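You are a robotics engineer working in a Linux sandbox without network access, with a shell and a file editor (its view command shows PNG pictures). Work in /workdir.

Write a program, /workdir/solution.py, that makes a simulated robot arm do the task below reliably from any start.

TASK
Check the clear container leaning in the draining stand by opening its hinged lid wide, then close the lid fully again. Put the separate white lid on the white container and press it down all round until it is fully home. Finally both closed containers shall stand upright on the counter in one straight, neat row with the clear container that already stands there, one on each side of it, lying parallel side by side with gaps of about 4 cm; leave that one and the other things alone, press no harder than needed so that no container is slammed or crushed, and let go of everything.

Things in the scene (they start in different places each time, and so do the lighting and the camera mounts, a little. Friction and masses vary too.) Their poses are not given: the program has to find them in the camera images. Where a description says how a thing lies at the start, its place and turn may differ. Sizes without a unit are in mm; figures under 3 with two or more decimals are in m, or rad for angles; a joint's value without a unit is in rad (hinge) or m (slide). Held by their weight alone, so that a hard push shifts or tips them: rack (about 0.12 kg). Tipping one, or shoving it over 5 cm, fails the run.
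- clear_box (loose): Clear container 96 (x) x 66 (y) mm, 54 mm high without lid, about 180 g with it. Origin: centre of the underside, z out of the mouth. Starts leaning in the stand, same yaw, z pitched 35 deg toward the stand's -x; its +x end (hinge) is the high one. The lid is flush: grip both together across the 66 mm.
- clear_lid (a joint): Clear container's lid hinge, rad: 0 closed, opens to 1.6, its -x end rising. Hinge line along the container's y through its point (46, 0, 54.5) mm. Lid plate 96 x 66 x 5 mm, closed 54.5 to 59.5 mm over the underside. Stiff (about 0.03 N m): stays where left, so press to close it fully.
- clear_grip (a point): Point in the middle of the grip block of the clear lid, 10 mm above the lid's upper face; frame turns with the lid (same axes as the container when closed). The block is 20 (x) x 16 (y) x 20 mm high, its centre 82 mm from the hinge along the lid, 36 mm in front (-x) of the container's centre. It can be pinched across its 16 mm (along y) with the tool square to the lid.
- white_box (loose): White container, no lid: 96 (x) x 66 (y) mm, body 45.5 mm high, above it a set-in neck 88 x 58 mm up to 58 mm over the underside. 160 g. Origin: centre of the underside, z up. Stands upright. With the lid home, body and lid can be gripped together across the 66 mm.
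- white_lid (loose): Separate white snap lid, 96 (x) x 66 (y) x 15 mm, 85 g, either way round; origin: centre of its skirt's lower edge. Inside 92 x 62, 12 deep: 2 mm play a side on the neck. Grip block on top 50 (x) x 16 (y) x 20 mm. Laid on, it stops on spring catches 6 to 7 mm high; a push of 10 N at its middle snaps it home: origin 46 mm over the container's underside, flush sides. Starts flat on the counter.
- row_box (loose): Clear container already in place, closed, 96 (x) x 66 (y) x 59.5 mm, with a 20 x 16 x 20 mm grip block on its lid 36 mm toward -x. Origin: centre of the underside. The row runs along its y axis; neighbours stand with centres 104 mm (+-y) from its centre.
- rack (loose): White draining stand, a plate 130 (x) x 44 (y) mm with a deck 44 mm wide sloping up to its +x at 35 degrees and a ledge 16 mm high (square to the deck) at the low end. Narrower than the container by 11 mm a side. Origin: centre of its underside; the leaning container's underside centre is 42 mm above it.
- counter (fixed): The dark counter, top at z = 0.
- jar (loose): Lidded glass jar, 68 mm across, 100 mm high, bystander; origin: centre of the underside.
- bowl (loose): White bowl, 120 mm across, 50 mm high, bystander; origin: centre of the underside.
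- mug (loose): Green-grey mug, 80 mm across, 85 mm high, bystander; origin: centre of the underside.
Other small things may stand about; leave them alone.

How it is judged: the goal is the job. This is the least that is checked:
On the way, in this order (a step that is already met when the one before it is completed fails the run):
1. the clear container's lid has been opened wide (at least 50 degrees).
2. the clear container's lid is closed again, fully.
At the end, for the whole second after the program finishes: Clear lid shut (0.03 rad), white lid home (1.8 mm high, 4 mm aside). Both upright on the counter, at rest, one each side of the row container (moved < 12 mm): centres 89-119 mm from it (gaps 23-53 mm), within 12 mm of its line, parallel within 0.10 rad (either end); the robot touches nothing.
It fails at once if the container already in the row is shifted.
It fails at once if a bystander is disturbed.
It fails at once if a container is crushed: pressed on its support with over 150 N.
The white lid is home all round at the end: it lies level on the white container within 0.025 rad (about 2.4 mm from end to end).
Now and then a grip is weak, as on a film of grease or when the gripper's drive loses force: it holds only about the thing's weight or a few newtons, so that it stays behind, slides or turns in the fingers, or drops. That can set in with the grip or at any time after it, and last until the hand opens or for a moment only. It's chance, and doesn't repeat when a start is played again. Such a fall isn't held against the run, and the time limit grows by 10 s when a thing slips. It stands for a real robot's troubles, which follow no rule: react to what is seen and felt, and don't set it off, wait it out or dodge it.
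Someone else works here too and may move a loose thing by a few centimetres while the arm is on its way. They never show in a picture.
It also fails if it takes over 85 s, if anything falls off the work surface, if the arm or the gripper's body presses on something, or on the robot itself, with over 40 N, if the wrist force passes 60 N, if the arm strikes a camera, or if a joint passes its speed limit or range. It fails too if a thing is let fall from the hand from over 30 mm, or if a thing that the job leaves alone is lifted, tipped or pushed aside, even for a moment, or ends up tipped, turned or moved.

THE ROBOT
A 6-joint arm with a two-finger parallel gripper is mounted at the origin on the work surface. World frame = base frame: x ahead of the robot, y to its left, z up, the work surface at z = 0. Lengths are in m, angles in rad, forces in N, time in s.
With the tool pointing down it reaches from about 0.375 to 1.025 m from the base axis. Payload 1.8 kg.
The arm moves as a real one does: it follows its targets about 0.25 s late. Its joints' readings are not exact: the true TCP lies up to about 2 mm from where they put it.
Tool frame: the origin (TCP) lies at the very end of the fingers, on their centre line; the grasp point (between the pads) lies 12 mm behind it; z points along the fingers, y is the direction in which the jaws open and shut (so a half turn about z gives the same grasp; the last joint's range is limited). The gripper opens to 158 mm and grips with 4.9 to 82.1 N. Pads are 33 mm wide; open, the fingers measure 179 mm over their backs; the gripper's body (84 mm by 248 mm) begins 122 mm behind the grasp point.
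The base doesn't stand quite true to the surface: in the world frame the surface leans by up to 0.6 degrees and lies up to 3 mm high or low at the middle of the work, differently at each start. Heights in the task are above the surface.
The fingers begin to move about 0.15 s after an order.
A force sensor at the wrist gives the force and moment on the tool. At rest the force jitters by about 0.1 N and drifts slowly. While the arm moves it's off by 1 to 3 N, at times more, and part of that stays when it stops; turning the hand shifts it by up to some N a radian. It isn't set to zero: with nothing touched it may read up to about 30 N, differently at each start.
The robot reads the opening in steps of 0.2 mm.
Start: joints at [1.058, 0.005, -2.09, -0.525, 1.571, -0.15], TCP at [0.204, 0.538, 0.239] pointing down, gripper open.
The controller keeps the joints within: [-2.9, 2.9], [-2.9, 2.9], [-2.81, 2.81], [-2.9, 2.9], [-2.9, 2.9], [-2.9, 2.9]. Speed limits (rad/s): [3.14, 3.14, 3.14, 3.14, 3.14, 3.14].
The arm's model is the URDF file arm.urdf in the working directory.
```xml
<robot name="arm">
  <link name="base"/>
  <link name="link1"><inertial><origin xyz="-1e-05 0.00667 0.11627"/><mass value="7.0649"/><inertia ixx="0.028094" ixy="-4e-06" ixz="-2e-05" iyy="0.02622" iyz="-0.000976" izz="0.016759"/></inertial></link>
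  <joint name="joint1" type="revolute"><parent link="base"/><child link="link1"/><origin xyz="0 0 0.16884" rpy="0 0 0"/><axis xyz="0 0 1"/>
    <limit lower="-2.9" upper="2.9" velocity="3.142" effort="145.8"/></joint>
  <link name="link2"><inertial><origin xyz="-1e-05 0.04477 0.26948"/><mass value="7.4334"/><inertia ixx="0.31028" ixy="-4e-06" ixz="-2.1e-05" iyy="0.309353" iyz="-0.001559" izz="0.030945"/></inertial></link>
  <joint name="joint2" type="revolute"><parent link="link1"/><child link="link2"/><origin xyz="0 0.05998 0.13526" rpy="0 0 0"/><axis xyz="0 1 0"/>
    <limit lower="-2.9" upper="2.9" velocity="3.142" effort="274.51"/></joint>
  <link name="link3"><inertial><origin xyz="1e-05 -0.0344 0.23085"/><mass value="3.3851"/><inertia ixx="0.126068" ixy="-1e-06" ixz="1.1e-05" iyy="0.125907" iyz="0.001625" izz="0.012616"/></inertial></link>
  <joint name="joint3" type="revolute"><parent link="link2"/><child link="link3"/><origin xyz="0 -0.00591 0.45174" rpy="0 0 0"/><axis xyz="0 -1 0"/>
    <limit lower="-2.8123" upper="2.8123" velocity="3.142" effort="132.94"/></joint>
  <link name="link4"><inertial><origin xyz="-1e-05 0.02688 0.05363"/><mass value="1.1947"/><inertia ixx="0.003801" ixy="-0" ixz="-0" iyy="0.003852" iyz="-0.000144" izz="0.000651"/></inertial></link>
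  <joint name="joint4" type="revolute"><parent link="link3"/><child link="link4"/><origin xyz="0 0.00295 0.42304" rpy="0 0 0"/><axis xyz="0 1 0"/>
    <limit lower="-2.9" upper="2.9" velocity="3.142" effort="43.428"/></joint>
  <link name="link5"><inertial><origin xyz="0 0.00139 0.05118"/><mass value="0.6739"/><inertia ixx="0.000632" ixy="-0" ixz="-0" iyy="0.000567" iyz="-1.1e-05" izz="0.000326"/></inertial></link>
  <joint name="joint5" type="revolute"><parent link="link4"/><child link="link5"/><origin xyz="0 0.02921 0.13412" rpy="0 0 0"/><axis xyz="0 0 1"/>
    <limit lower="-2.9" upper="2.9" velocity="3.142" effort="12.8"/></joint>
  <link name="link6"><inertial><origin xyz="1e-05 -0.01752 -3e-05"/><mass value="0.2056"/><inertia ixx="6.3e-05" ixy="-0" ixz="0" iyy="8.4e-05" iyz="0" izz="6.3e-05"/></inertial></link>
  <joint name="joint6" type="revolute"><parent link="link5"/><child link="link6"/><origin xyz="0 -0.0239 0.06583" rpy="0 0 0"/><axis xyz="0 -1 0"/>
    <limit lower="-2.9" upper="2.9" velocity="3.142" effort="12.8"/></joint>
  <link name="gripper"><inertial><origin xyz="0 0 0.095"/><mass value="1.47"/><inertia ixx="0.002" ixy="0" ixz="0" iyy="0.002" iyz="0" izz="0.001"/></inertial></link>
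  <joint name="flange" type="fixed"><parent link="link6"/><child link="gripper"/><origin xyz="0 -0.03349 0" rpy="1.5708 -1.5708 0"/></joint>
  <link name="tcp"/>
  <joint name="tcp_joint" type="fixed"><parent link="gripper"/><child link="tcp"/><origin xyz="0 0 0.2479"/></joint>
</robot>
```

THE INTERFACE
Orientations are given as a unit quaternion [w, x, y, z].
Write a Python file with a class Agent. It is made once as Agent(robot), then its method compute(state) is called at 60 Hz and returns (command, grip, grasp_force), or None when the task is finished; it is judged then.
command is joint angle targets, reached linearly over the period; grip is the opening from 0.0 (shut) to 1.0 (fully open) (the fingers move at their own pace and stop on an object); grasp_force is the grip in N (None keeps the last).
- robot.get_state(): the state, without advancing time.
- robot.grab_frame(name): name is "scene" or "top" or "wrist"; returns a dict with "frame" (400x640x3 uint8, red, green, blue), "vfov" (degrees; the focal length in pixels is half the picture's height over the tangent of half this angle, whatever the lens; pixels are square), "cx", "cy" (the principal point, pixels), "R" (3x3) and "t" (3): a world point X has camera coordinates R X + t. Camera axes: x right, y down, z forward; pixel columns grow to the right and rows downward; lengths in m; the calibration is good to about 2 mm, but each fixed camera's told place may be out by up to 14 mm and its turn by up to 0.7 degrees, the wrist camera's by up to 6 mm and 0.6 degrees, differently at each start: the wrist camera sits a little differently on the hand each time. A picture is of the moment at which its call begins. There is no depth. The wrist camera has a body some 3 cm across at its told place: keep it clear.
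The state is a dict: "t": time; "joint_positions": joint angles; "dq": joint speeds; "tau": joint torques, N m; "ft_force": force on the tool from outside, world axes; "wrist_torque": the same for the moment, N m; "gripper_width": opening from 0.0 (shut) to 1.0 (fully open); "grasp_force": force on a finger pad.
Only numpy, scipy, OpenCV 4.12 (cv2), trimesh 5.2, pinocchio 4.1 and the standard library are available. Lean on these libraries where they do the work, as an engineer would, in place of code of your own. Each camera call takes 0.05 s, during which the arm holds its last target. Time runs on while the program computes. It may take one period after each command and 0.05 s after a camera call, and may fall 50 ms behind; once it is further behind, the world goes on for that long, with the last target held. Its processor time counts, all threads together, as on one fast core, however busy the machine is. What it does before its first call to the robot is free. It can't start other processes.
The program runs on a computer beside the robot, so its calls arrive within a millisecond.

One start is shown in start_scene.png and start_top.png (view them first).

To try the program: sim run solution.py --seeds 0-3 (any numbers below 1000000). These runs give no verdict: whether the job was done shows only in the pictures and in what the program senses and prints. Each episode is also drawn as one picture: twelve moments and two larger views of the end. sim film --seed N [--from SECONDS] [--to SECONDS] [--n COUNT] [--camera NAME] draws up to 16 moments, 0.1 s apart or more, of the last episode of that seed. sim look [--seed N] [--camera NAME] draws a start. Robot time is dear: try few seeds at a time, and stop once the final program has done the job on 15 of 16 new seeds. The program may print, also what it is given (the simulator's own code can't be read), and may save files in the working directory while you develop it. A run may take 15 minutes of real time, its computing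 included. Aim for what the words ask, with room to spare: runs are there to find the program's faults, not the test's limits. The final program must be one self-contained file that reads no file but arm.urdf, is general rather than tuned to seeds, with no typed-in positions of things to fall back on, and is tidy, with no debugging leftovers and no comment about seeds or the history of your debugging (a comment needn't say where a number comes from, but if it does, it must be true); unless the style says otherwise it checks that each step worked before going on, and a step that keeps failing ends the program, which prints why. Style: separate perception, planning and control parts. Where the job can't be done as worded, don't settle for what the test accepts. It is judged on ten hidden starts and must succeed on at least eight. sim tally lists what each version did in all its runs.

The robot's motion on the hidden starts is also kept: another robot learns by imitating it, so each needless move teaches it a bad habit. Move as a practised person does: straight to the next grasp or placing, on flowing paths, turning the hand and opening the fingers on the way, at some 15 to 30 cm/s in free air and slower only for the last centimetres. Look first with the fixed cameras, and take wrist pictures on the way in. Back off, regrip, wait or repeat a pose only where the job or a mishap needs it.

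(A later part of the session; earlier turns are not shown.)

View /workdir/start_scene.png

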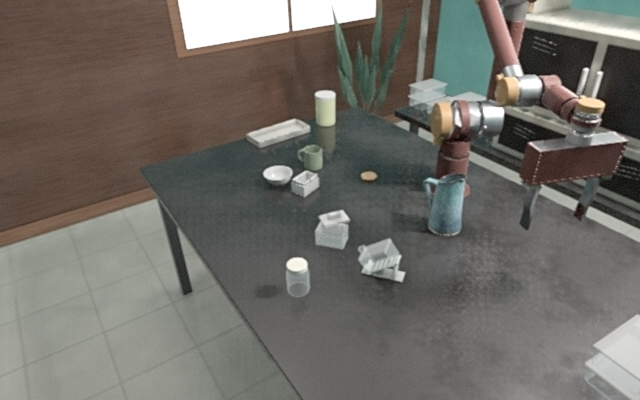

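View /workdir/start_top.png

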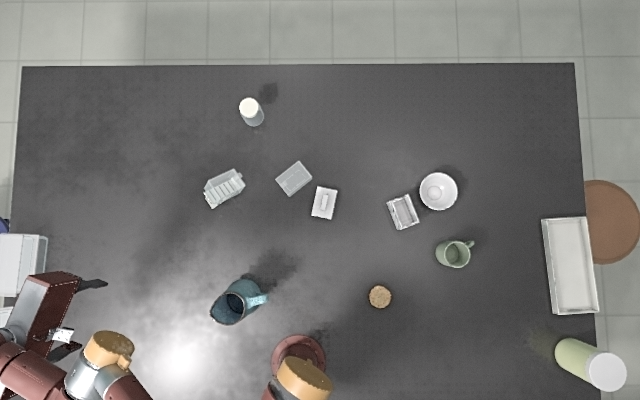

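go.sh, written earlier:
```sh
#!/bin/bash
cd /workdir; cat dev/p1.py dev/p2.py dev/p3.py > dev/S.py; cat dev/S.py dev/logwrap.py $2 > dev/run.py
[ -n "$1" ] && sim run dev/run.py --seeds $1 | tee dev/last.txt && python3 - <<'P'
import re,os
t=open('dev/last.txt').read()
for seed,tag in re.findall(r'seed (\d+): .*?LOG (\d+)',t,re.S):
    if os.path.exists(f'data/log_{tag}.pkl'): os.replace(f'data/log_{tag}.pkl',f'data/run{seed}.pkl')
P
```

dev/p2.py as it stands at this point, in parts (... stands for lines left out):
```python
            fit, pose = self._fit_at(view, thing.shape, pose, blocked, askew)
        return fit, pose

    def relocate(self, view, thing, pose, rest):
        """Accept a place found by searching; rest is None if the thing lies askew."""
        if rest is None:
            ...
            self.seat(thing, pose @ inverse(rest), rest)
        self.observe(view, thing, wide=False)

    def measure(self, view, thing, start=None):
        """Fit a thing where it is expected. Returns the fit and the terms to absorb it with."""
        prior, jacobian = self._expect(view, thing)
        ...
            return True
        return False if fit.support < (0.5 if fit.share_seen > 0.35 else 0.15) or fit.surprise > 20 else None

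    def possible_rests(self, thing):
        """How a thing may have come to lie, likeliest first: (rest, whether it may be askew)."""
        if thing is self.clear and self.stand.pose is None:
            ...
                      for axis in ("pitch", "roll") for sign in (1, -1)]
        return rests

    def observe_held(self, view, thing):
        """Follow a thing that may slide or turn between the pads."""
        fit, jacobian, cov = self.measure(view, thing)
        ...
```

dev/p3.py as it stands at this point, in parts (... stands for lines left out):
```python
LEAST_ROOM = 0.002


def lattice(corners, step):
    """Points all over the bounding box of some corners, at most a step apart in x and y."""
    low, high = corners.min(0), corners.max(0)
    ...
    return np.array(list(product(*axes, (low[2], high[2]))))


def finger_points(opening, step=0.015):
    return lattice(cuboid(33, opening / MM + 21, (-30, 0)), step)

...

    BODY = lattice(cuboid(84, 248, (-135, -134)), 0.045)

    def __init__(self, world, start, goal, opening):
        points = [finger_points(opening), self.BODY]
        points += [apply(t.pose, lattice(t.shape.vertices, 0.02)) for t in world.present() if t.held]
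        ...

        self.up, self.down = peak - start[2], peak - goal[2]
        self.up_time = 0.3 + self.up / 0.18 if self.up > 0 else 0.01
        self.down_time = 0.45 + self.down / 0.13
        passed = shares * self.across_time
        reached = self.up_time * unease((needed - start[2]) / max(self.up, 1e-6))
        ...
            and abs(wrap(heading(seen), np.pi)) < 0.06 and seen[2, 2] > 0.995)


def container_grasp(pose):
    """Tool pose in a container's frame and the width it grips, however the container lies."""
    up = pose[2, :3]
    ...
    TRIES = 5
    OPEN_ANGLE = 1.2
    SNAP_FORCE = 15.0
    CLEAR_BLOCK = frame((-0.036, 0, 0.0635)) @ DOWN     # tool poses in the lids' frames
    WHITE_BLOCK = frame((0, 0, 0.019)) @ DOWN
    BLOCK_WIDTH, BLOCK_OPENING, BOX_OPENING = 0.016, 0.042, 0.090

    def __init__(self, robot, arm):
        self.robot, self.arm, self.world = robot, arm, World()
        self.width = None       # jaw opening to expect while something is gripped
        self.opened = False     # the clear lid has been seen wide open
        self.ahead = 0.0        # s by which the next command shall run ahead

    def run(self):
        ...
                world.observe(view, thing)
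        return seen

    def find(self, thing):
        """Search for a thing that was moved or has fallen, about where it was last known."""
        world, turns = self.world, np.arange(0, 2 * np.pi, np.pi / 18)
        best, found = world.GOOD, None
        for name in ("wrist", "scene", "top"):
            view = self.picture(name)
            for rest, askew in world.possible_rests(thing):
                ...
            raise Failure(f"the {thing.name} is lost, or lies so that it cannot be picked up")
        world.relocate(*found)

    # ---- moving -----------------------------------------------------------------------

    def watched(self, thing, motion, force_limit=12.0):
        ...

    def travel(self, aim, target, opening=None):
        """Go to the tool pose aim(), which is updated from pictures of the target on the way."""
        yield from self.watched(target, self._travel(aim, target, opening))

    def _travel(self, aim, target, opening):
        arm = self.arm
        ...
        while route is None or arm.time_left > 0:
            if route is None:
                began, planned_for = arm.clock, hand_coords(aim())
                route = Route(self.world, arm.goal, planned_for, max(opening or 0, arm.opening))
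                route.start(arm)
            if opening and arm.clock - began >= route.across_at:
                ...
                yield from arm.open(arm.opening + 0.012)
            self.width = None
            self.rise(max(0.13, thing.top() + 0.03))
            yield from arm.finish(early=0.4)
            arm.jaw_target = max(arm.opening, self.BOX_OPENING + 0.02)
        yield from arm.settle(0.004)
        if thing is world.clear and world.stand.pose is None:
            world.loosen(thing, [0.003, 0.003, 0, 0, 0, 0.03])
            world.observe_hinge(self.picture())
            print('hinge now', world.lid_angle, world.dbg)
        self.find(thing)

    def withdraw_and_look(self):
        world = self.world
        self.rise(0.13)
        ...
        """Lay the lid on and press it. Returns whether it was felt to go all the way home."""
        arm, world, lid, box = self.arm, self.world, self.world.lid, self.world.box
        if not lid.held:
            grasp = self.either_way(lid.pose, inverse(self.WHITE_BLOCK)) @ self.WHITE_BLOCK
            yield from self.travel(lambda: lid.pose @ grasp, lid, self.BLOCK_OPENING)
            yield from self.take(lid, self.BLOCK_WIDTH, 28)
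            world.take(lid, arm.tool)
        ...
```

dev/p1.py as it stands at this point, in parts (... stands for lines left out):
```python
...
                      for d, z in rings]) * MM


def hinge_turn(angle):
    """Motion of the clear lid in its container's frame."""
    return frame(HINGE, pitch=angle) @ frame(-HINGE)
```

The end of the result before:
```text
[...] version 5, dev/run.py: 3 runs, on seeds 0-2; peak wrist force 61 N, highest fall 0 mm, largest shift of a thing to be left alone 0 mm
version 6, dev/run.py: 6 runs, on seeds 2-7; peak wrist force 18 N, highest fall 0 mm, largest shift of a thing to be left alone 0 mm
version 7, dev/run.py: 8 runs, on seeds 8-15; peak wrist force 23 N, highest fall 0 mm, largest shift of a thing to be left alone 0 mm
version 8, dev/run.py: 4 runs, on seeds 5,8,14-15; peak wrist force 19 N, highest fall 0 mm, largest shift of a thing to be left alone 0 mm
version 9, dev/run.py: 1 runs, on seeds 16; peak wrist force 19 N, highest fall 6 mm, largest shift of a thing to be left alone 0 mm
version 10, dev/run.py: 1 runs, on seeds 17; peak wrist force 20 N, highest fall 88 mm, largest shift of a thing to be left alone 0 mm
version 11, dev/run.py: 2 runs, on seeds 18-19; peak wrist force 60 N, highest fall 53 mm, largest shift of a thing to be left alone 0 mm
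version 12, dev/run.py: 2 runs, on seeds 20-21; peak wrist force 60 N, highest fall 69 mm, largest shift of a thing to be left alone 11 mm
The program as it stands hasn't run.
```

```bash
cd /workdir && cat dev/inj_tmpl.py; ls data/run*.pkl; ls pics | head -80; cat dev/last.txt; for s in 18 19 20 21; do python3 - <<P
import pickle
try:
    L=pickle.load(open('data/run$s.pkl','rb'))
    print($s,[(i,p['name'][0],round(p['st']['t'],1)) for i,p in enumerate(L['pics'])])
except Exception as e: print($s,e)
P
done
```

```text

_A2=Agent
class Agent(_A2):
    PLAN=__PLAN__   # thing -> (seconds after grip, seconds open)
    def compute(s,st):
        r=super().compute(st)
        if r is None: return r
        if not hasattr(s,'since'): s.since={}
        held=[t.name for t in s.job.world.things if t.held]
        if s.job.width and not held and 'swing' in _L['ticks'][-1][4]: held=['hinge']
        for n in held:
            s.since.setdefault(n,st['t'])
        for n,t0 in s.since.items():
            if n in s.PLAN and 0<st['t']-t0-s.PLAN[n][0]<s.PLAN[n][1]:
                return r[0],((.066 if 'container' in n else .016)+.004*(1 if n!='hinge' else 3))/.158,r[2]
        return r
data/run0.pkl
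data/run1.pkl
data/run10.pkl
data/run11.pkl
data/run12.pkl
data/run13.pkl
data/run14.pkl
data/run15.pkl
data/run16.pkl
data/run17.pkl
data/run18.pkl
data/run19.pkl
data/run2.pkl
data/run20.pkl
data/run21.pkl
data/run3.pkl
data/run4.pkl
data/run5.pkl
data/run6.pkl
data/run7.pkl
data/run8.pkl
data/run9.pkl
film_21_0.png
film_62_0.png
film_65_0.png
film_65_1.png
film_65_2.png
film_71_2.png
film_71_3.png
film_71_4.png
film_71_5.png
film_71_6.png
film_71_7.png
film_79_10.png
film_79_11.png
film_79_12.png
film_79_13.png
film_79_14.png
film_79_15.png
film_79_8.png
film_79_9.png
film_83_14.png
film_83_15.png
film_83_5.png
film_83_8.png
film_84_16.png
film_85_17.png
film_87_18.png
film_87_19.png
film_89_20.png
film_89_21.png
look_1.png
look_2.png
m.png
m2.png
part_0_2.png
part_1_14.png
seed 20: stopped at 35.23 s: the force at the wrist passed 60 N (35.23 s, 0.89 s of it while the program computed)
  peaks (forces smoothed over 0.04 s; joint_speed as a share of its limit): {'wrist_N': 60.51, 'joint_speed': 0.76}; upsets: ['white_box was moved 26 mm at 30.4 s']
  printed:
    LOG 499911864
    hinge [(0.0, 0.53, 6), (0.4, 0.59, 18), (0.7, 0.73, 12), (0.85, 0.72, 10), (1.05, 0.8, 7), (1.15, 0.76, 5), (1.25, 0.76, 3)]
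    7.3 s: the clear container slipped out of the fingers
    hinge now 0.5 [(0.44, 0.81, 2), (0.47, 0.85, 1), (0.5, 0.86, 1), (0.53, 0.86, 2), (0.56, 0.86, 2)]
    find wrist False 0.92 1.98 [543.9 231.7  40.9] [57.4  0.9 81.9]
    ajar? [(0.0, 0.83, 0), (0.04, 0.79, 2), (0.08, 0.7, 7), (0.16, 0.55, 8), (0.3, 0.45, 13), (0.6, 0.37, 21)]
    14.8 s: the clear container slipped out of the fingers
    find wrist False 0.77 0.47 [602.1  66.5  40.5] [57.6  0.8 81.8]
    find wrist False 0.49 0.45 [598.6  87.   -1.6] [ -0.5  -0.  100. ]
    find wrist True 0.76 0.44 [605.   66.8  40. ] [58.1  5.  81.2]
    find wrist False 0.86 0.52 [628.6 101.3  27.7] [  0.5 100.   -0.2]
    17.2 s: the clear container or something near it was in the way
    find wrist False 0.99 0.95 [596.8  92.7   0.3] [ -0.6  -0.8 100. ]
    21.2 s: the clear container slipped out of the fingers
    find wrist False 0.47 0.75 [610.9  71.5  34.6] [57.6 -0.8 81.7]
    find wrist False 0.97 0.86 [596.3  93.8  -0.8] [  0.9  -0.1 100. ]
    down [   0.3 -105.6    0.8]
    32.0 s: the white lid slipped out of the fingers
    find wrist False 0.93 0.48 [ 398.7 -302.1    1.8] [  0.2  -1.3 100. ]
    33.5 s: the white lid or something near it was in the way
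    find wrist False 0.91 0.54 [ 399.4 -300.5    1.6] [ -0.1  -0.8 100. ]
    35.1 s: the white lid or something near it was in the way
seed 21: ran (47.08 s, 1.13 s of it while the program computed)
  peaks (forces smoothed over 0.04 s; joint_speed as a share of its limit): {'wrist_N': 41.14, 'joint_speed': 0.51}
  printed:
    LOG 522131352
    hinge [(0.0, 0.59, 13), (0.4, 0.4, 12), (0.7, 0.51, 8), (0.85, 0.62, 7), (1.05, 0.67, 9), (1.15, 0.69, 4), (1.25, 0.66, 3)]
    7.2 s: the clear container slipped out of the fingers
    hinge now 0.1 [(0.04, 0.54, 6), (0.07, 0.6, 11), (0.1, 0.64, 9), (0.13, 0.57, 4), (0.16, 0.52, 4)]
    find wrist False 0.7 2.17 [556.3 252.4  46. ] [58.7  1.9 81. ]
    find scene False 0.51 1.37 [557.3 251.1  40.3] [57.1  1.1 82.1]
    find top False 0.28 1.16 [546.7 254.1  41.3] [57.   0.1 82.2]
    ajar? [(0.0, 0.61, 7), (0.04, 0.56, 7), (0.08, 0.56, 18), (0.16, 0.32, 4), (0.3, 0.33, 3), (0.6, 0.33, 9)]
    14.9 s: the clear container slipped out of the fingers
    find wrist False 0.33 0.66 [582.2 101.5  39.6] [57.4  2.3 81.9]
    find wrist False 0.98 0.75 [575.8  93.5   0.5] [ -0.4   0.3 100. ]
    down [  1.  103.2   0.2]
    25.1 s: the white lid slipped out of the fingers
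    find wrist False 0.98 0.5 [ 518.6 -370.6    1.9] [ -1.1   0.1 100. ]
    26.6 s: the white lid or something near it was in the way
    find wrist False 0.91 0.49 [ 542.8 -369.9    1.8] [ -1.   -0.2 100. ]
    28.2 s: the white lid or something near it was in the way
    find wrist False 0.0 0.25 [ 547.9 -382.1    1.9] [ -1.8  -0.2 100. ]
    find wrist True 0.91 1.0 [ 547.3 -377.5   49.7] [-3.3  0.3 99.9]
    touch True [-0.5 -3.8] [ 0.6 -0.8 56.8]
    32.2 s: the white container has the lid on its rim
    find wrist False 1.0 1.0 [ 546.8 -379.2    6.5] [-3.7 -1.2 99.9]
    touch True [-0.3  0. ] [ 1.1 -1.2 51.4]
    home True [-0.3  0.2 45.9]
    39.7 s: the white container slipped out of the fingers
    find wrist False 0.99 0.99 [ 610.4 -131.6    4.3] [  0.3  -0.  100. ]
    down [   1.3 -104.8    0. ]
    ajar? [(0.0, 0.89, 1), (0.04, 0.77, 5), (0.08, 0.6, 4), (0.16, 0.53, 0), (0.3, 0.52, 0), (0.6, 0.58, 4)]
seed 20 drawn, picture: /workdir/pics/film_89_20.png
seed 21 drawn, picture: /workdir/pics/film_89_21.png
2 run
18 [(0, 't', 0.0), (1, 's', 0.1), (2, 'w', 0.1), (3, 'w', 1.3), (4, 'w', 1.6), (5, 'w', 2.0), (6, 'w', 2.3), (7, 'w', 2.6), (8, 'w', 2.9), (9, 'w', 5.7), (10, 'w', 5.8), (11, 'w', 6.2), (12, 'w', 6.5), (13, 'w', 6.9), (14, 'w', 8.5), (15, 'w', 11.9), (16, 'w', 13.5), (17, 'w', 14.2), (18, 'w', 14.5), (19, 'w', 14.9), (20, 'w', 15.2), (21, 'w', 16.6), (22, 'w', 17.2), (23, 'w', 17.7), (24, 'w', 18.3), (25, 'w', 18.7), (26, 'w', 19.1), (27, 'w', 19.4), (28, 'w', 21.3), (29, 'w', 21.9), (30, 'w', 22.4), (31, 'w', 23.0), (32, 'w', 23.3), (33, 'w', 23.6), (34, 'w', 24.0), (35, 'w', 25.3), (36, 'w', 25.8), (37, 'w', 26.1), (38, 'w', 26.4), (39, 'w', 27.0)]
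19 [(0, 't', 0.0), (1, 's', 0.1), (2, 'w', 0.1), (3, 'w', 1.3), (4, 'w', 1.8), (5, 'w', 2.3), (6, 'w', 2.6), (7, 'w', 3.0), (8, 'w', 3.3), (9, 'w', 3.6), (10, 'w', 6.4), (11, 'w', 6.4), (12, 'w', 6.9), (13, 'w', 7.2), (14, 'w', 7.5), (15, 'w', 9.1), (16, 'w', 12.1), (17, 'w', 13.7), (18, 'w', 14.4), (19, 'w', 14.7), (20, 'w', 15.0), (21, 'w', 15.4), (22, 'w', 16.8), (23, 'w', 17.3), (24, 'w', 17.8), (25, 'w', 18.2), (26, 'w', 18.5), (27, 'w', 20.4), (28, 'w', 20.9), (29, 'w', 21.2), (30, 'w', 21.6), (31, 'w', 21.9), (32, 'w', 23.2), (33, 'w', 23.6), (34, 'w', 23.9), (35, 'w', 24.2), (36, 'w', 25.1), (37, 's', 25.4), (38, 't', 25.4), (39, 'w', 25.7), (40, 'w', 26.0)]
20 [(0, 't', 0.0), (1, 's', 0.1), (2, 'w', 0.1), (3, 'w', 1.2), (4, 'w', 1.8), (5, 'w', 2.4), (6, 'w', 2.7), (7, 'w', 3.0), (8, 'w', 3.4), (9, 'w', 3.7), (10, 'w', 6.4), (11, 'w', 8.4), (12, 'w', 8.4), (13, 'w', 8.8), (14, 'w', 9.2), (15, 'w', 9.5), (16, 'w', 12.4), (17, 'w', 14.1), (18, 'w', 14.7), (19, 'w', 15.1), (20, 'w', 15.8), (21, 'w', 16.2), (22, 'w', 16.5), (23, 'w', 16.8), (24, 'w', 17.1)]
21 [(0, 't', 0.0), (1, 's', 0.1), (2, 'w', 0.1), (3, 'w', 1.3), (4, 'w', 1.9), (5, 'w', 2.4), (6, 'w', 2.7), (7, 'w', 3.0), (8, 'w', 3.4), (9, 'w', 3.7), (10, 'w', 6.3), (11, 'w', 8.3), (12, 'w', 8.4), (13, 's', 8.5), (14, 't', 8.6), (15, 'w', 9.0), (16, 'w', 9.3), (17, 'w', 9.6), (18, 'w', 12.5), (19, 'w', 14.2), (20, 'w', 14.8), (21, 'w', 15.4), (22, 'w', 15.8), (23, 'w', 16.1), (24, 'w', 16.4), (25, 'w', 17.8), (26, 'w', 18.2), (27, 'w', 18.5), (28, 'w', 20.4), (29, 'w', 20.9), (30, 'w', 21.2), (31, 'w', 21.6), (32, 'w', 21.9), (33, 'w', 22.2), (34, 'w', 23.4), (35, 'w', 24.0), (36, 'w', 24.3), (37, 'w', 24.6), (38, 'w', 25.7), (39, 'w', 26.1), (40, 'w', 26.4), (41, 'w', 27.3), (42, 'w', 27.6), (43, 'w', 27.9), (44, 'w', 28.9), (45, 'w', 29.3), (46, 'w', 29.6), (47, 'w', 30.7), (48, 'w', 31.0), (49, 'w', 31.5), (50, 'w', 33.4), (51, 'w', 33.7), (52, 'w', 34.1), (53, 'w', 34.5), (54, 'w', 37.0), (55, 'w', 38.7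), (56, 'w', 39.0), (57, 'w', 39.3), (58, 'w', 39.7), (59, 'w', 41.2), (60, 'w', 41.5), (61, 'w', 41.9), (62, 'w', 43.1), (63, 'w', 43.5), (64, 'w', 45.6)]
```

```bash
cd /workdir && FULL=1 python3 dev/rep.py 18 pics 38 39 && cp pics/m.png pics/a.png && FULL=1 python3 dev/rep.py 19 pics 36 37 38 40 && cp pics/m.png pics/b.png && FULL=1 python3 dev/rep.py 21 pics 38 44 49 20 && cp pics/m.png pics/c.png && FULL=1 python3 dev/rep.py 20 pics 19 20 22 24
```

View /workdir/pics/a.png

View /workdir/pics/b.png

View /workdir/pics/c.png

View /workdir/pics/m.png

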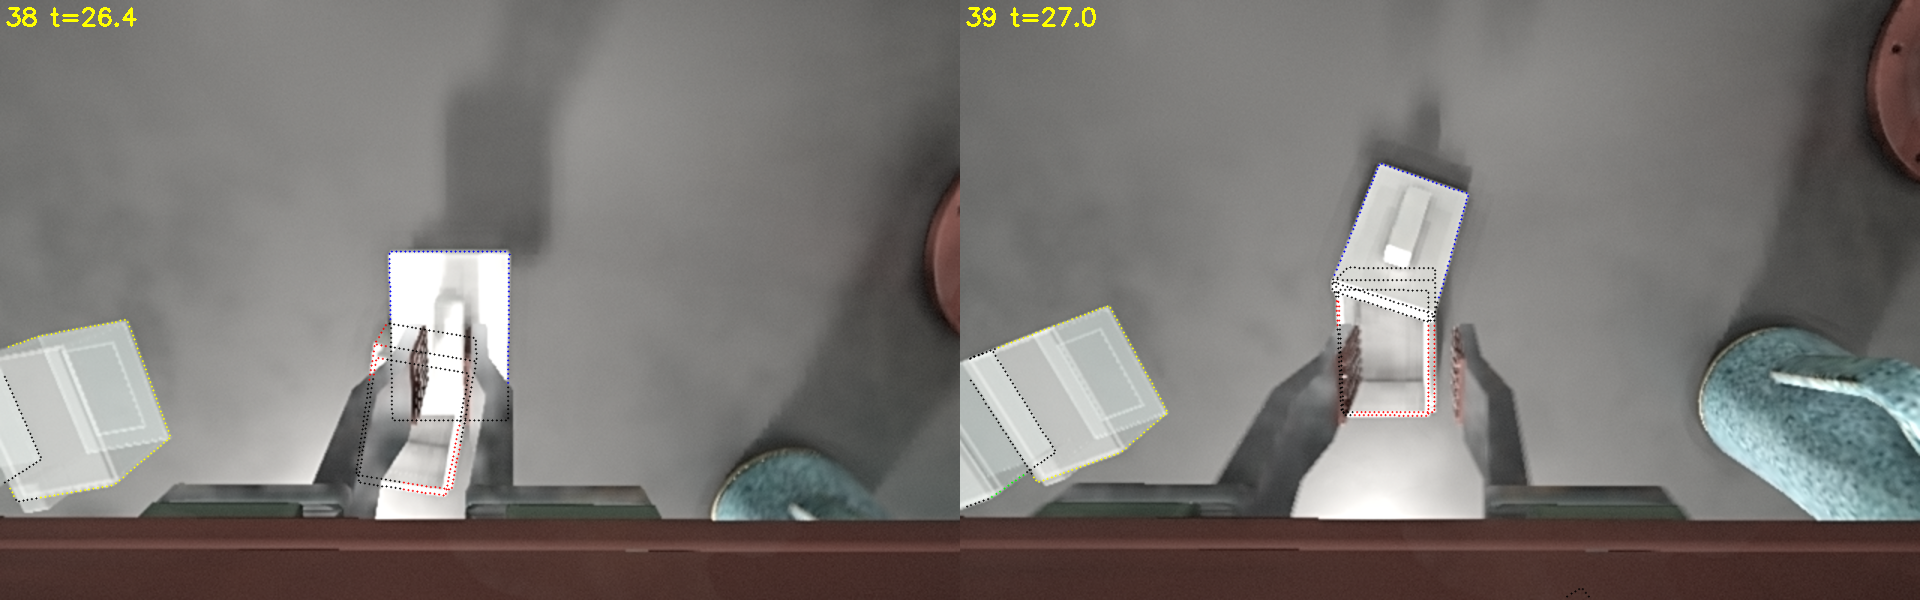

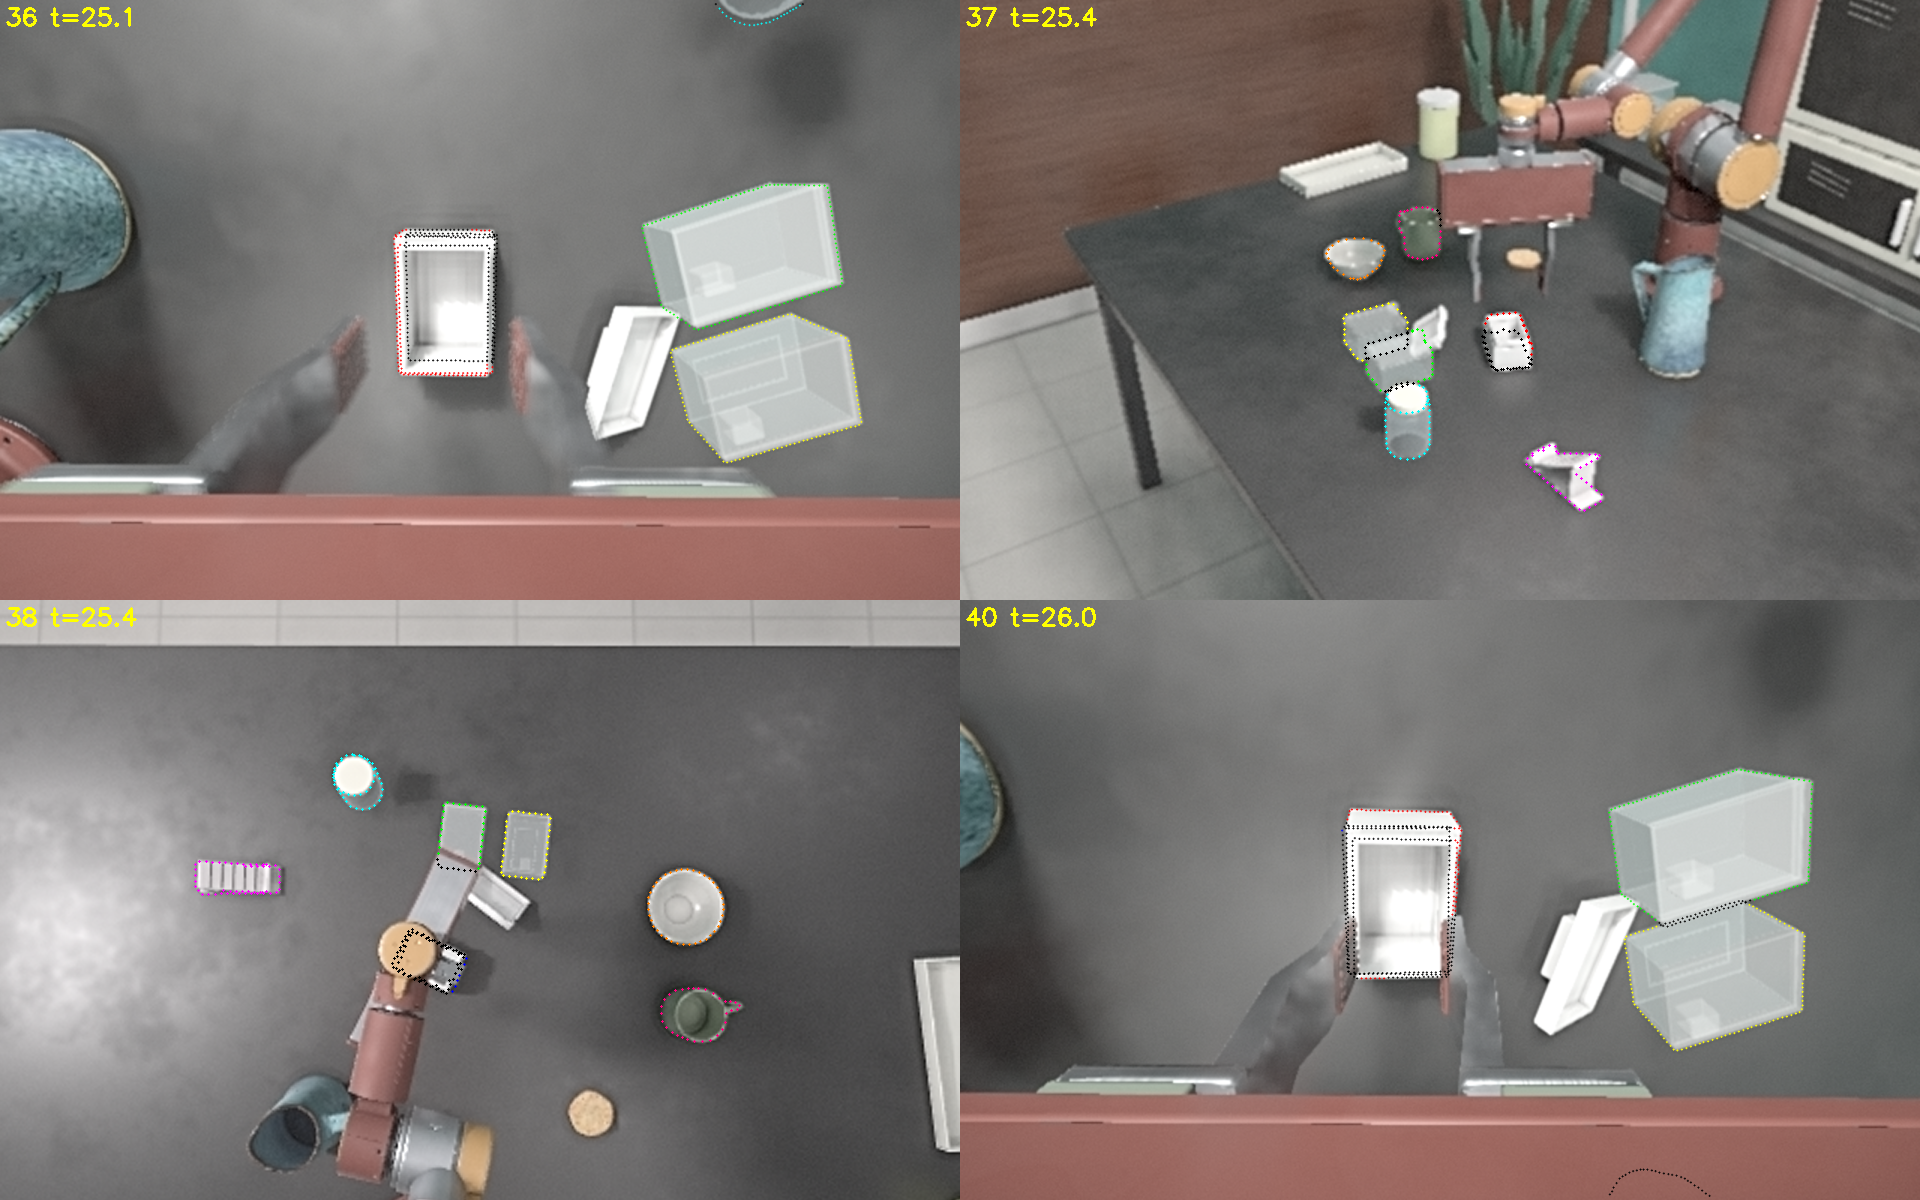

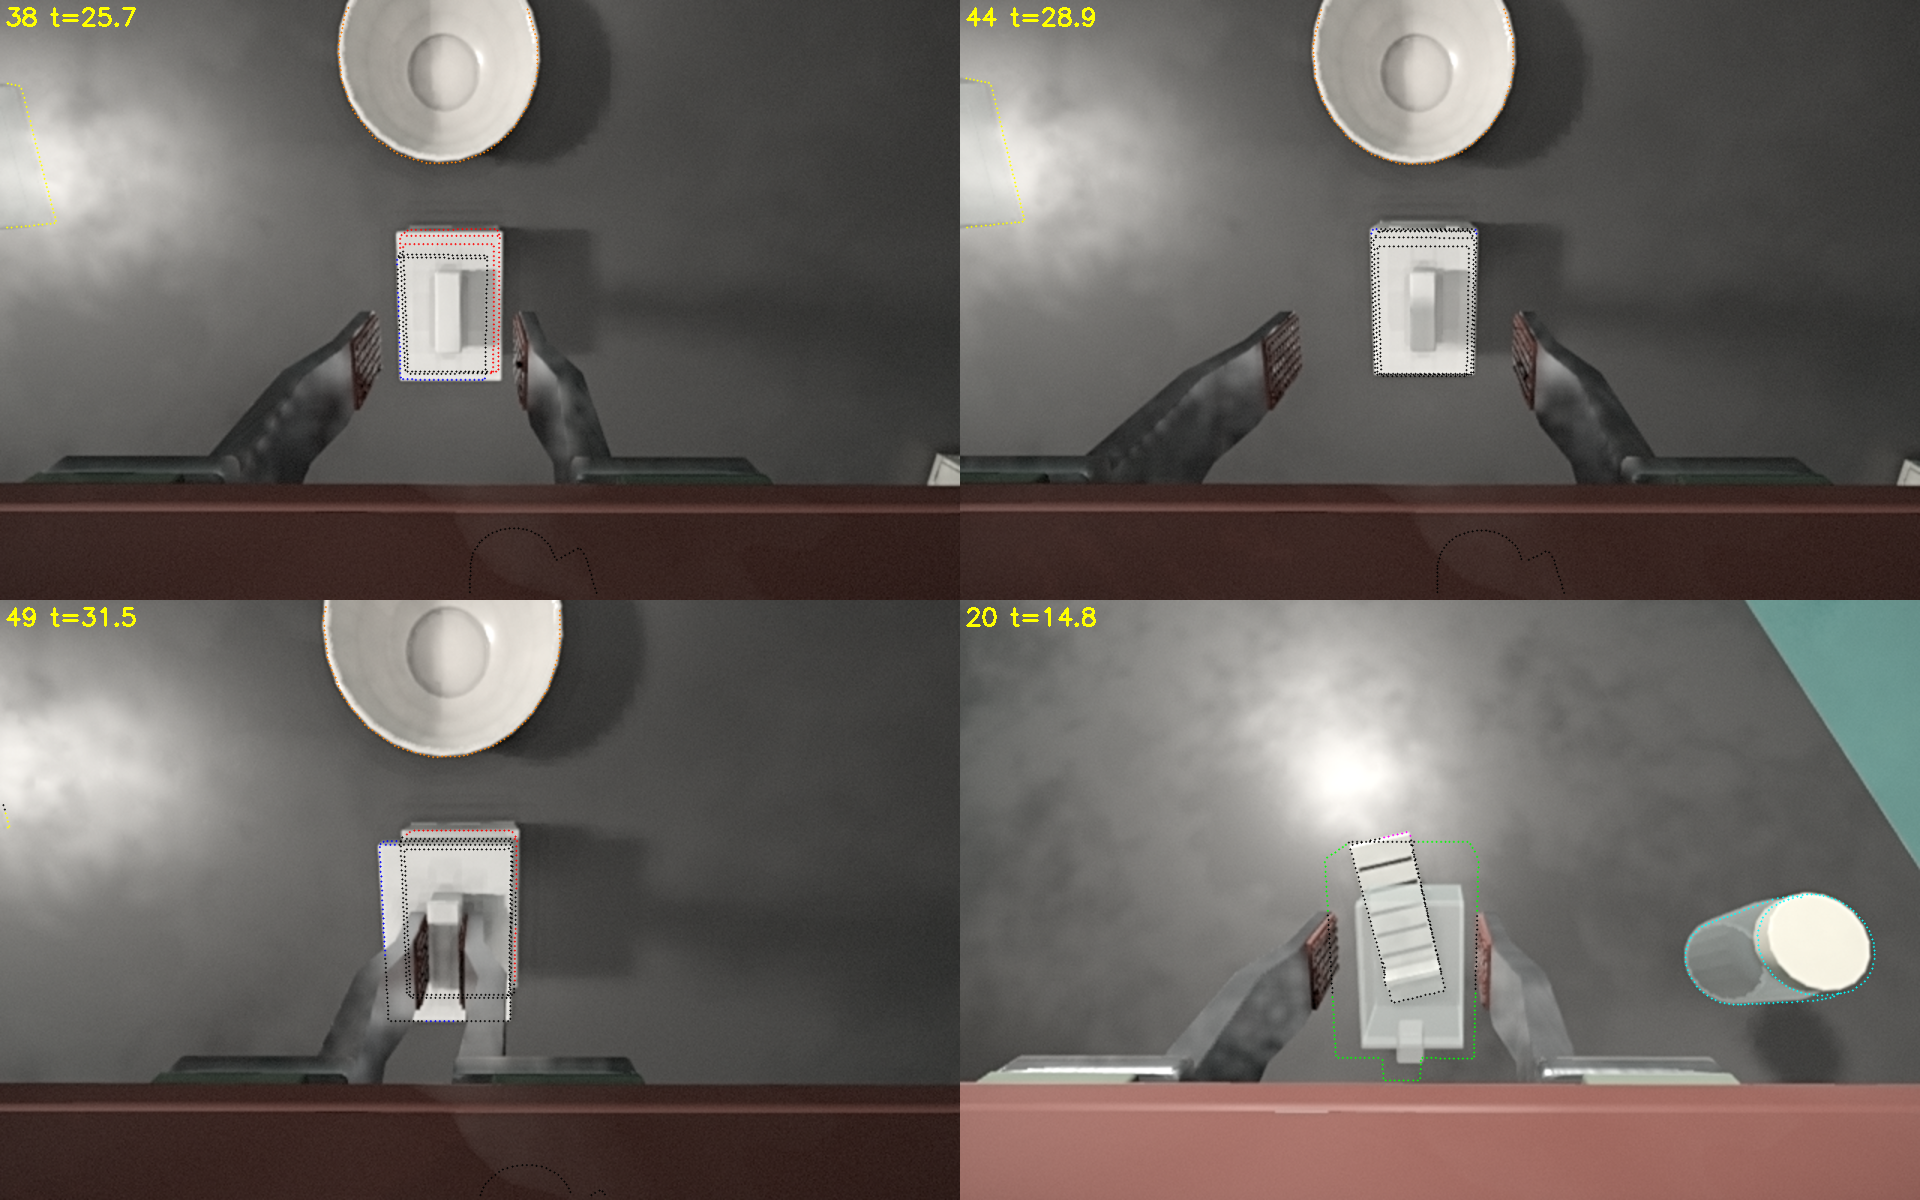

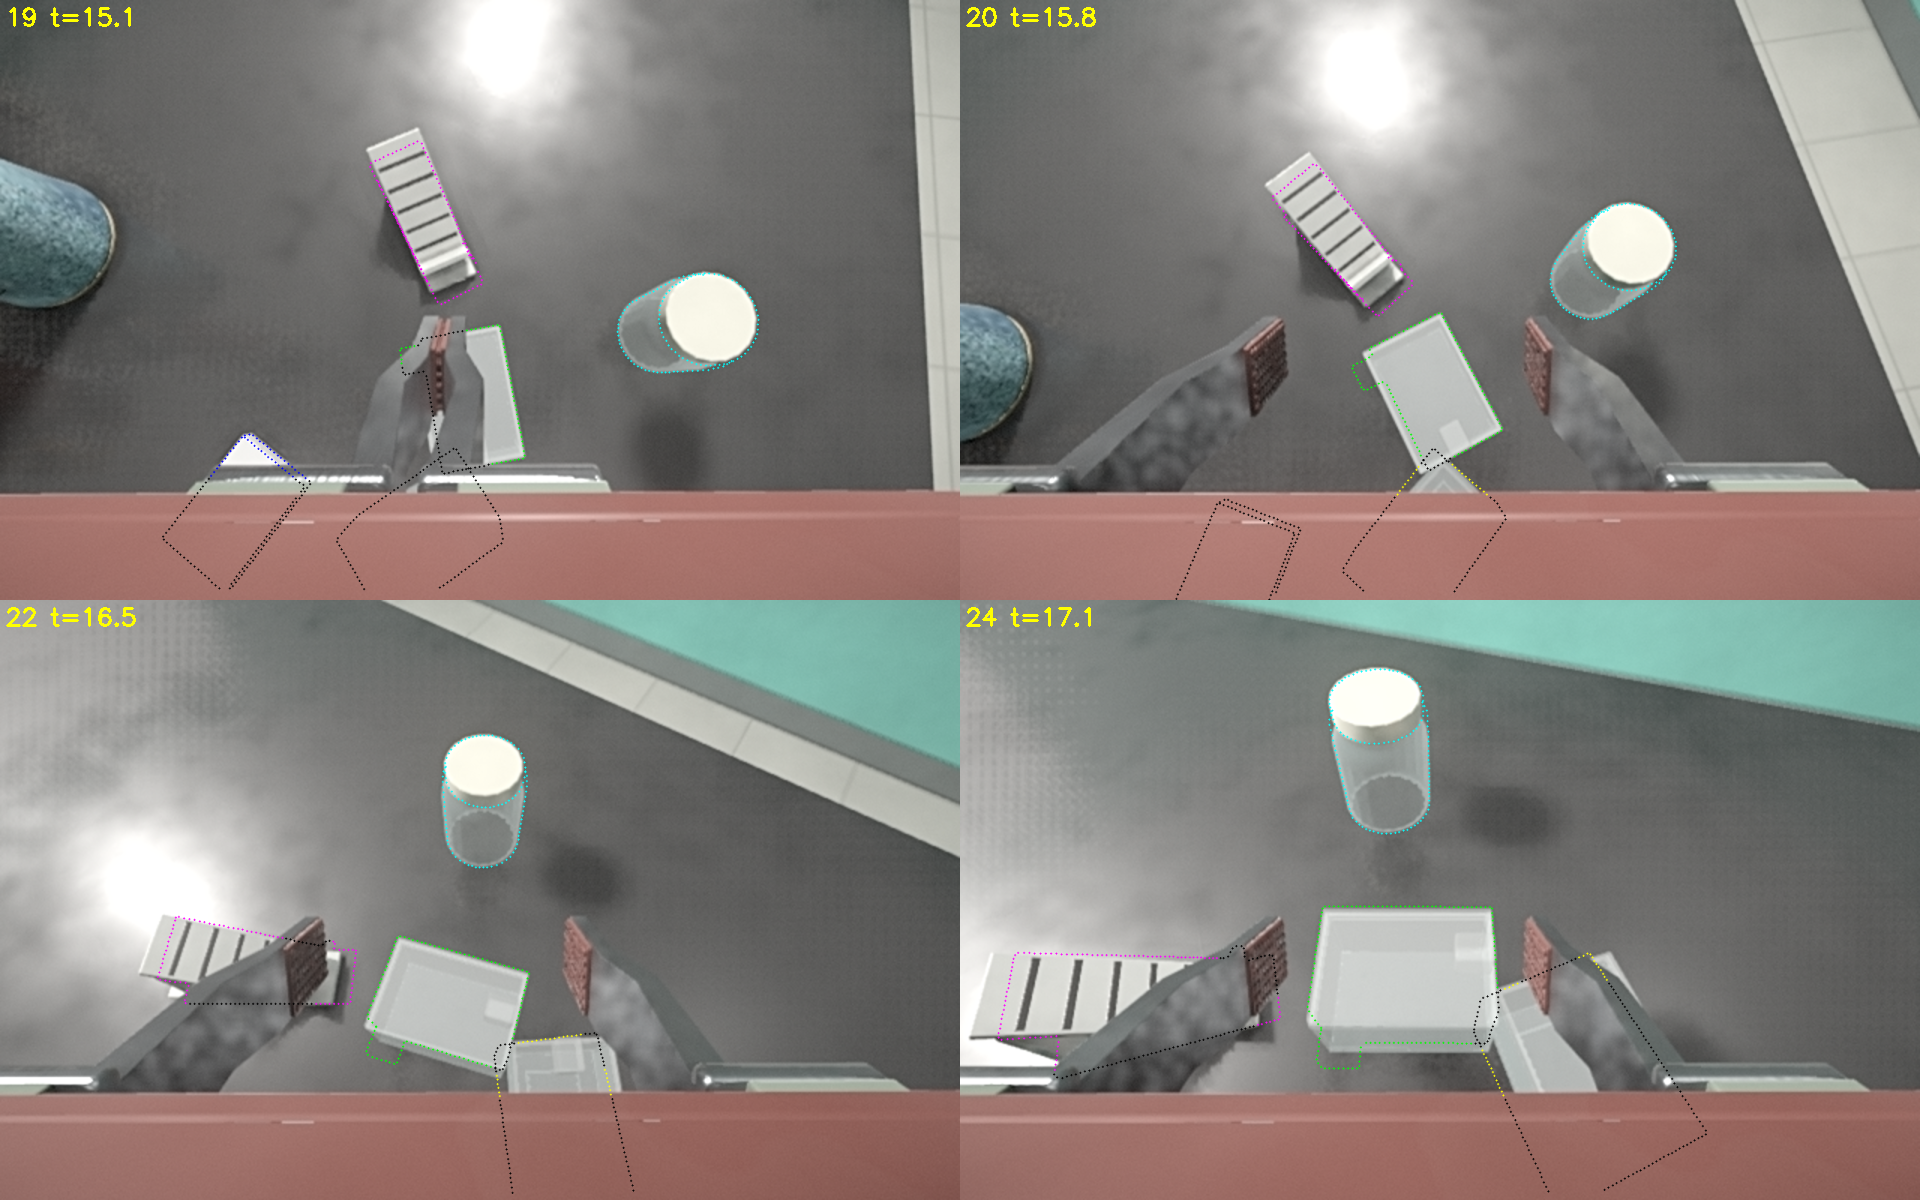

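```bash
cd /workdir && python3 - <<'P'
import re
p=open('dev/p2.py').read()
old=p[p.index("    def relocate(self"):p.index("    def measure(self")]
new='''    def find(self, views, thing):
        """Search for a thing that was moved or has fallen, using as few of the views as will do."""
        best, found = self.GOOD, None
        for view in views:
            close_up = view.name == "wrist"
            for rest, askew, doubt in self._possible_rests(thing):
                if 1 - doubt > best and (close_up or not askew):
                    fit, pose = self.search(view, thing, 0.11, np.arange(36) * np.pi / 18, rest, askew)
                    merit = fit.support - doubt - 0.4 * max(0.8 - fit.share_seen, 0) - 0.1 * (not close_up)
                    print('find', view.name, askew, round(float(merit), 2), round(fit.share_seen, 2), self._has_room(thing, pose, rest), pose[:3, 3] * 1e3, pose[2, :3] * 100)
                    if merit > best and self._has_room(thing, pose, rest):
                        best, found = merit, (view, pose, rest, askew)
            if best > 0.7:
                break
        if found is None:
            raise Failure(f"the {thing.name} is lost, or lies so that it cannot be picked up")
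        view, pose, rest, askew = found
        spot = self.ground(pose[:2, 3], heading(pose)) if askew else pose @ inverse(rest)
        self.seat(thing, spot, inverse(spot) @ pose)
        if askew:
            self.loosen(thing, [0, 0, 0.005, 0.06, 0.06, 0])
        self.observe(view, thing, wide=False)

    def _possible_rests(self, thing):
        """How a thing may have come to lie: (rest, whether it may be askew, how unlikely it is)."""
        if thing is self.clear and self.stand.pose is None:
            return [(IN_STAND, False, 0.0)]
        rests = [(np.eye(4), False, 0.0)]
        if thing is self.clear and np.linalg.norm((thing.pose - self.stand.pose)[:2, 3]) < 0.15:
            rests += [(IN_STAND, False, 0.0), (IN_STAND, True, 0.07)]
        if thing is self.lid and np.linalg.norm((thing.pose - self.box.pose)[:2, 3]) < 0.15:
            rests += [(frame((0, 0, 0.055)), True, 0.05)]
        if thing is self.lid:
            rests += [(frame((0, 0, 0.025), **{axis: 0.6}), True, 0.1) for axis in ("pitch", "roll")]
        if thing in (self.clear, self.box):
            rests += [(frame((0, 0, height), **{axis: sign * np.pi / 2}) @ frame((0, 0, -0.03)), False, 0.1)
                      for axis, height in (("roll", 0.033), ("pitch", 0.048)) for sign in (1, -1)]
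            rests += [(frame((0, 0, 0.018), **{axis: sign * 0.4}), True, 0.12)
                      for axis in ("pitch", "roll") for sign in (1, -1)]
        return rests

    def _has_room(self, thing, pose, rest):
        """Whether a pose keeps out of the other containers, and if in the stand, agrees with it."""
        if rest is IN_STAND and self.stand.pose is not None:
            return np.linalg.norm((pose - self.stand.pose)[:2, 3]) < 0.04
        points = apply(pose, lattice(thing.shape.parts[0], 0.015))
        for other in (self.box, self.row):
            if other is not thing and not other.held:
                body, seen = other.shape.parts[0], apply(inverse(other.pose), points)
                low, high = body.min(0) + [0.01, 0.01, -0.01], body.max(0) - 0.01
                if ((seen > low) & (seen < high)).all(1).any():
                    return False
        return True

'''
p=p.replace(old,new)
old=p[p.index("    def possible_rests(self"):p.index("    def observe_held(self")]
p=p.replace(old,'')
open('dev/p2.py','w').write(p)

q=open('dev/p3.py').read()
lat=q[q.index("def lattice("):q.index("def finger_points(")]
q=q.replace(lat,'')
a=open('dev/p1.py').read()
a=a.replace("def hinge_turn(",lat+"def hinge_turn(")
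open('dev/p1.py','w').write(a)
old=q[q.index("    def find(self, thing):"):q.index("    # ---- moving ---")]
q=q.replace(old,'''    def find(self, thing):
        self.world.find((self.picture(name) for name in ("wrist", "scene", "top")), thing)
        self.wary = True

''')
q=q.replace('''        self.ahead = 0.0        # s by''','''        self.wary = False       # the next goal was found by searching, so come down on it slowly
        self.ahead = 0.0        # s by''')
q=q.replace("def __init__(self, world, start, goal, opening):","def __init__(self, world, start, goal, opening, wary):")
q=q.replace("self.down_time = 0.45 + self.down / 0.13","self.down_time = 0.45 + self.down / (0.04 if wary else 0.13)")
q=q.replace("route = Route(self.world, arm.goal, planned_for, max(opening or 0, arm.opening))","route = Route(self.world, arm.goal, planned_for, max(opening or 0, arm.opening), self.wary)")
q=q.replace('''        yield from self.watched(target, self._travel(aim, target, opening))
''','''        yield from self.watched(target, self._travel(aim, target, opening), 8.0 if self.wary else 12.0)
        self.wary = False
''')
q=q.replace('''            arm.jaw_target = max(arm.opening, self.BOX_OPENING + 0.02)
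''','''            yield from arm.open(max(arm.opening, self.BOX_OPENING + 0.02))
''')
q=q.replace('''            yield from arm.finish(early=0.4)
''','''            yield from arm.finish(early=0.5)
''')
q=q.replace('''            print('hinge now', world.lid_angle, world.dbg)
''','''            print('hinge now', world.lid_angle, world.dbg)
        elif thing is world.lid:
            world.observe(self.picture(), world.box)
''')
q=q.replace('''            grasp = self.either_way(lid.pose, inverse(self.WHITE_BLOCK)) @ self.WHITE_BLOCK
''','''            grasp = lid_grasp(lid.pose)
            grasp = grasp @ self.either_way(lid.pose @ grasp)
''')
q=q.replace('''    CLEAR_BLOCK = frame((-0.036, 0, 0.0635)) @ DOWN     # tool poses in the lids' frames
    WHITE_BLOCK = frame((0, 0, 0.019)) @ DOWN
''','''    CLEAR_BLOCK = frame((-0.036, 0, 0.0635)) @ DOWN     # tool pose in the clear lid's frame
''')
q=q.replace('''def container_grasp(pose):''','''def lid_grasp(pose):
    """Tool pose in the white lid's frame. If the lid leans, the hand leans less and grips higher."""
    up = pose[2, :3]
    pitch, roll = 0.5 * np.arctan2(up[0], up[2]), -0.25 * np.arctan2(up[1], up[2])
    return frame((0, 0, 0.019 + 0.016 * abs(pitch) + 0.03 * abs(roll)), 0, pitch, roll) @ DOWN


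def container_grasp(pose):''')
open('dev/p3.py','w').write(q)
P
dev/go.sh; cat >> dev/rep.py <<'P'

if mode=='find':
    import time
    k=int(sys.argv[3]); name=sys.argv[4]; P=L['pics']
    j=k-1
    w=world(P[j]); th=getattr(w,name); 
    if P[j]['world']['things'][4][0] is not None: w.clear.rest=np.eye(4)
    if th.held: w.seat(th,P[j]['tool']@th.pose,np.eye(4),spread=.05)
    for t in w.present(): w.seat(t,w.spot(t),spread=.003) if t is not th else 0
    w.cov[:24,:24]*=.05; w.cov[:24,24:]*=.05; w.cov[24:,:24]*=.05
    t0=time.process_time()
    if name=='lid': print(w.observe(view(P[k]),w.box))
    try: w.find([view(P[int(i)]) for i in [k]+sys.argv[5:]],th); print('=>',th.pose[:3,3]*1e3,th.pose[2,:3]*100)
    except Failure as e: print(e)
    print('cpu %.2f'%(time.process_time()-t0))
P
for a in "18 find 39 lid" "19 find 36 lid 37 38" "21 find 38 lid" "21 find 41 lid" "20 find 20 clear" "21 find 20 clear"; do echo == $a; python3 dev/rep.py $a; done
```

```text
== 18 find 39 lid
True
find wrist False 0.52 0.66 False [420.6 -60.3   3.8] [  0.9  -0.4 100. ]
find wrist True 0.9 1.0 True [417.5 -57.8  32.2] [61.9 -0.3 78.5]
find wrist True 0.84 1.0 True [417.5 -57.8  32.2] [-61.9   0.3  78.5]
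find wrist True 0.53 1.0 False [420.8 -61.   13.4] [ 7.6 21.6 97.4]
=> [417.8 -57.6  29.7] [61.7 -0.2 78.7]
cpu 0.35
== 19 find 36 lid 37 38
True
find wrist False 0.42 0.71 True [ 542.3 -108.6   -0.1] [  0.8  -0.1 100. ]
find wrist True 0.72 1.0 False [448.   -1.7  39.4] [-18.9 -10.2  97.7]
find wrist True 0.58 1.01 False [441.6  -8.3  18.8] [-11.7 -11.   98.7]
find wrist True 0.54 1.0 False [441.8   2.   31.4] [-10.9  58.6  80.3]
find scene False -0.42 0.0 False [401.8 -59.4  -3. ] [  0.5  -0.1 100. ]
find top False 0.52 0.76 True [ 544.3 -109.     0.1] [  0.5  -0.1 100. ]
the white lid is lost, or lies so that it cannot be picked up
cpu 0.40
== 21 find 38 lid
False
find wrist False 0.85 0.49 False [ 518.5 -370.6    1.8] [ -1.    0.1 100. ]
find wrist True 0.95 1.0 True [ 543.1 -376.7   53.9] [-9.1  0.3 99.6]
=> [ 542.4 -376.8   51.7] [-9.7 -0.8 99.5]
cpu 0.20
== 21 find 41 lid
True
find wrist False 0.84 0.51 False [ 526.5 -372.     2. ] [ -1.   -0.2 100. ]
find wrist True 0.9 1.0 True [ 545.4 -376.9   51. ] [ -1.4   0.1 100. ]
=> [ 544.8 -376.9   48.4] [ -1.1  -0.3 100. ]
cpu 0.15
== 20 find 20 clear
find wrist False 1.0 0.95 True [597.1  90.6   0.5] [ -0.3   0.1 100. ]
=> [597.2  90.6  -0.2] [ -0.5  -0.  100. ]
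cpu 0.08
== 21 find 20 clear
find wrist False 0.62 0.87 True [554.4 199.    5.5] [ -1.2   0.8 100. ]
find wrist False 0.86 0.89 True [561.7 222.9  37.6] [55.3  1.1 83.3]
find wrist True 0.92 0.9 True [561.3 221.   38. ] [47.1  0.6 88.2]
=> [561.2 220.9  38.1] [46.9  0.6 88.3]
cpu 0.21
```

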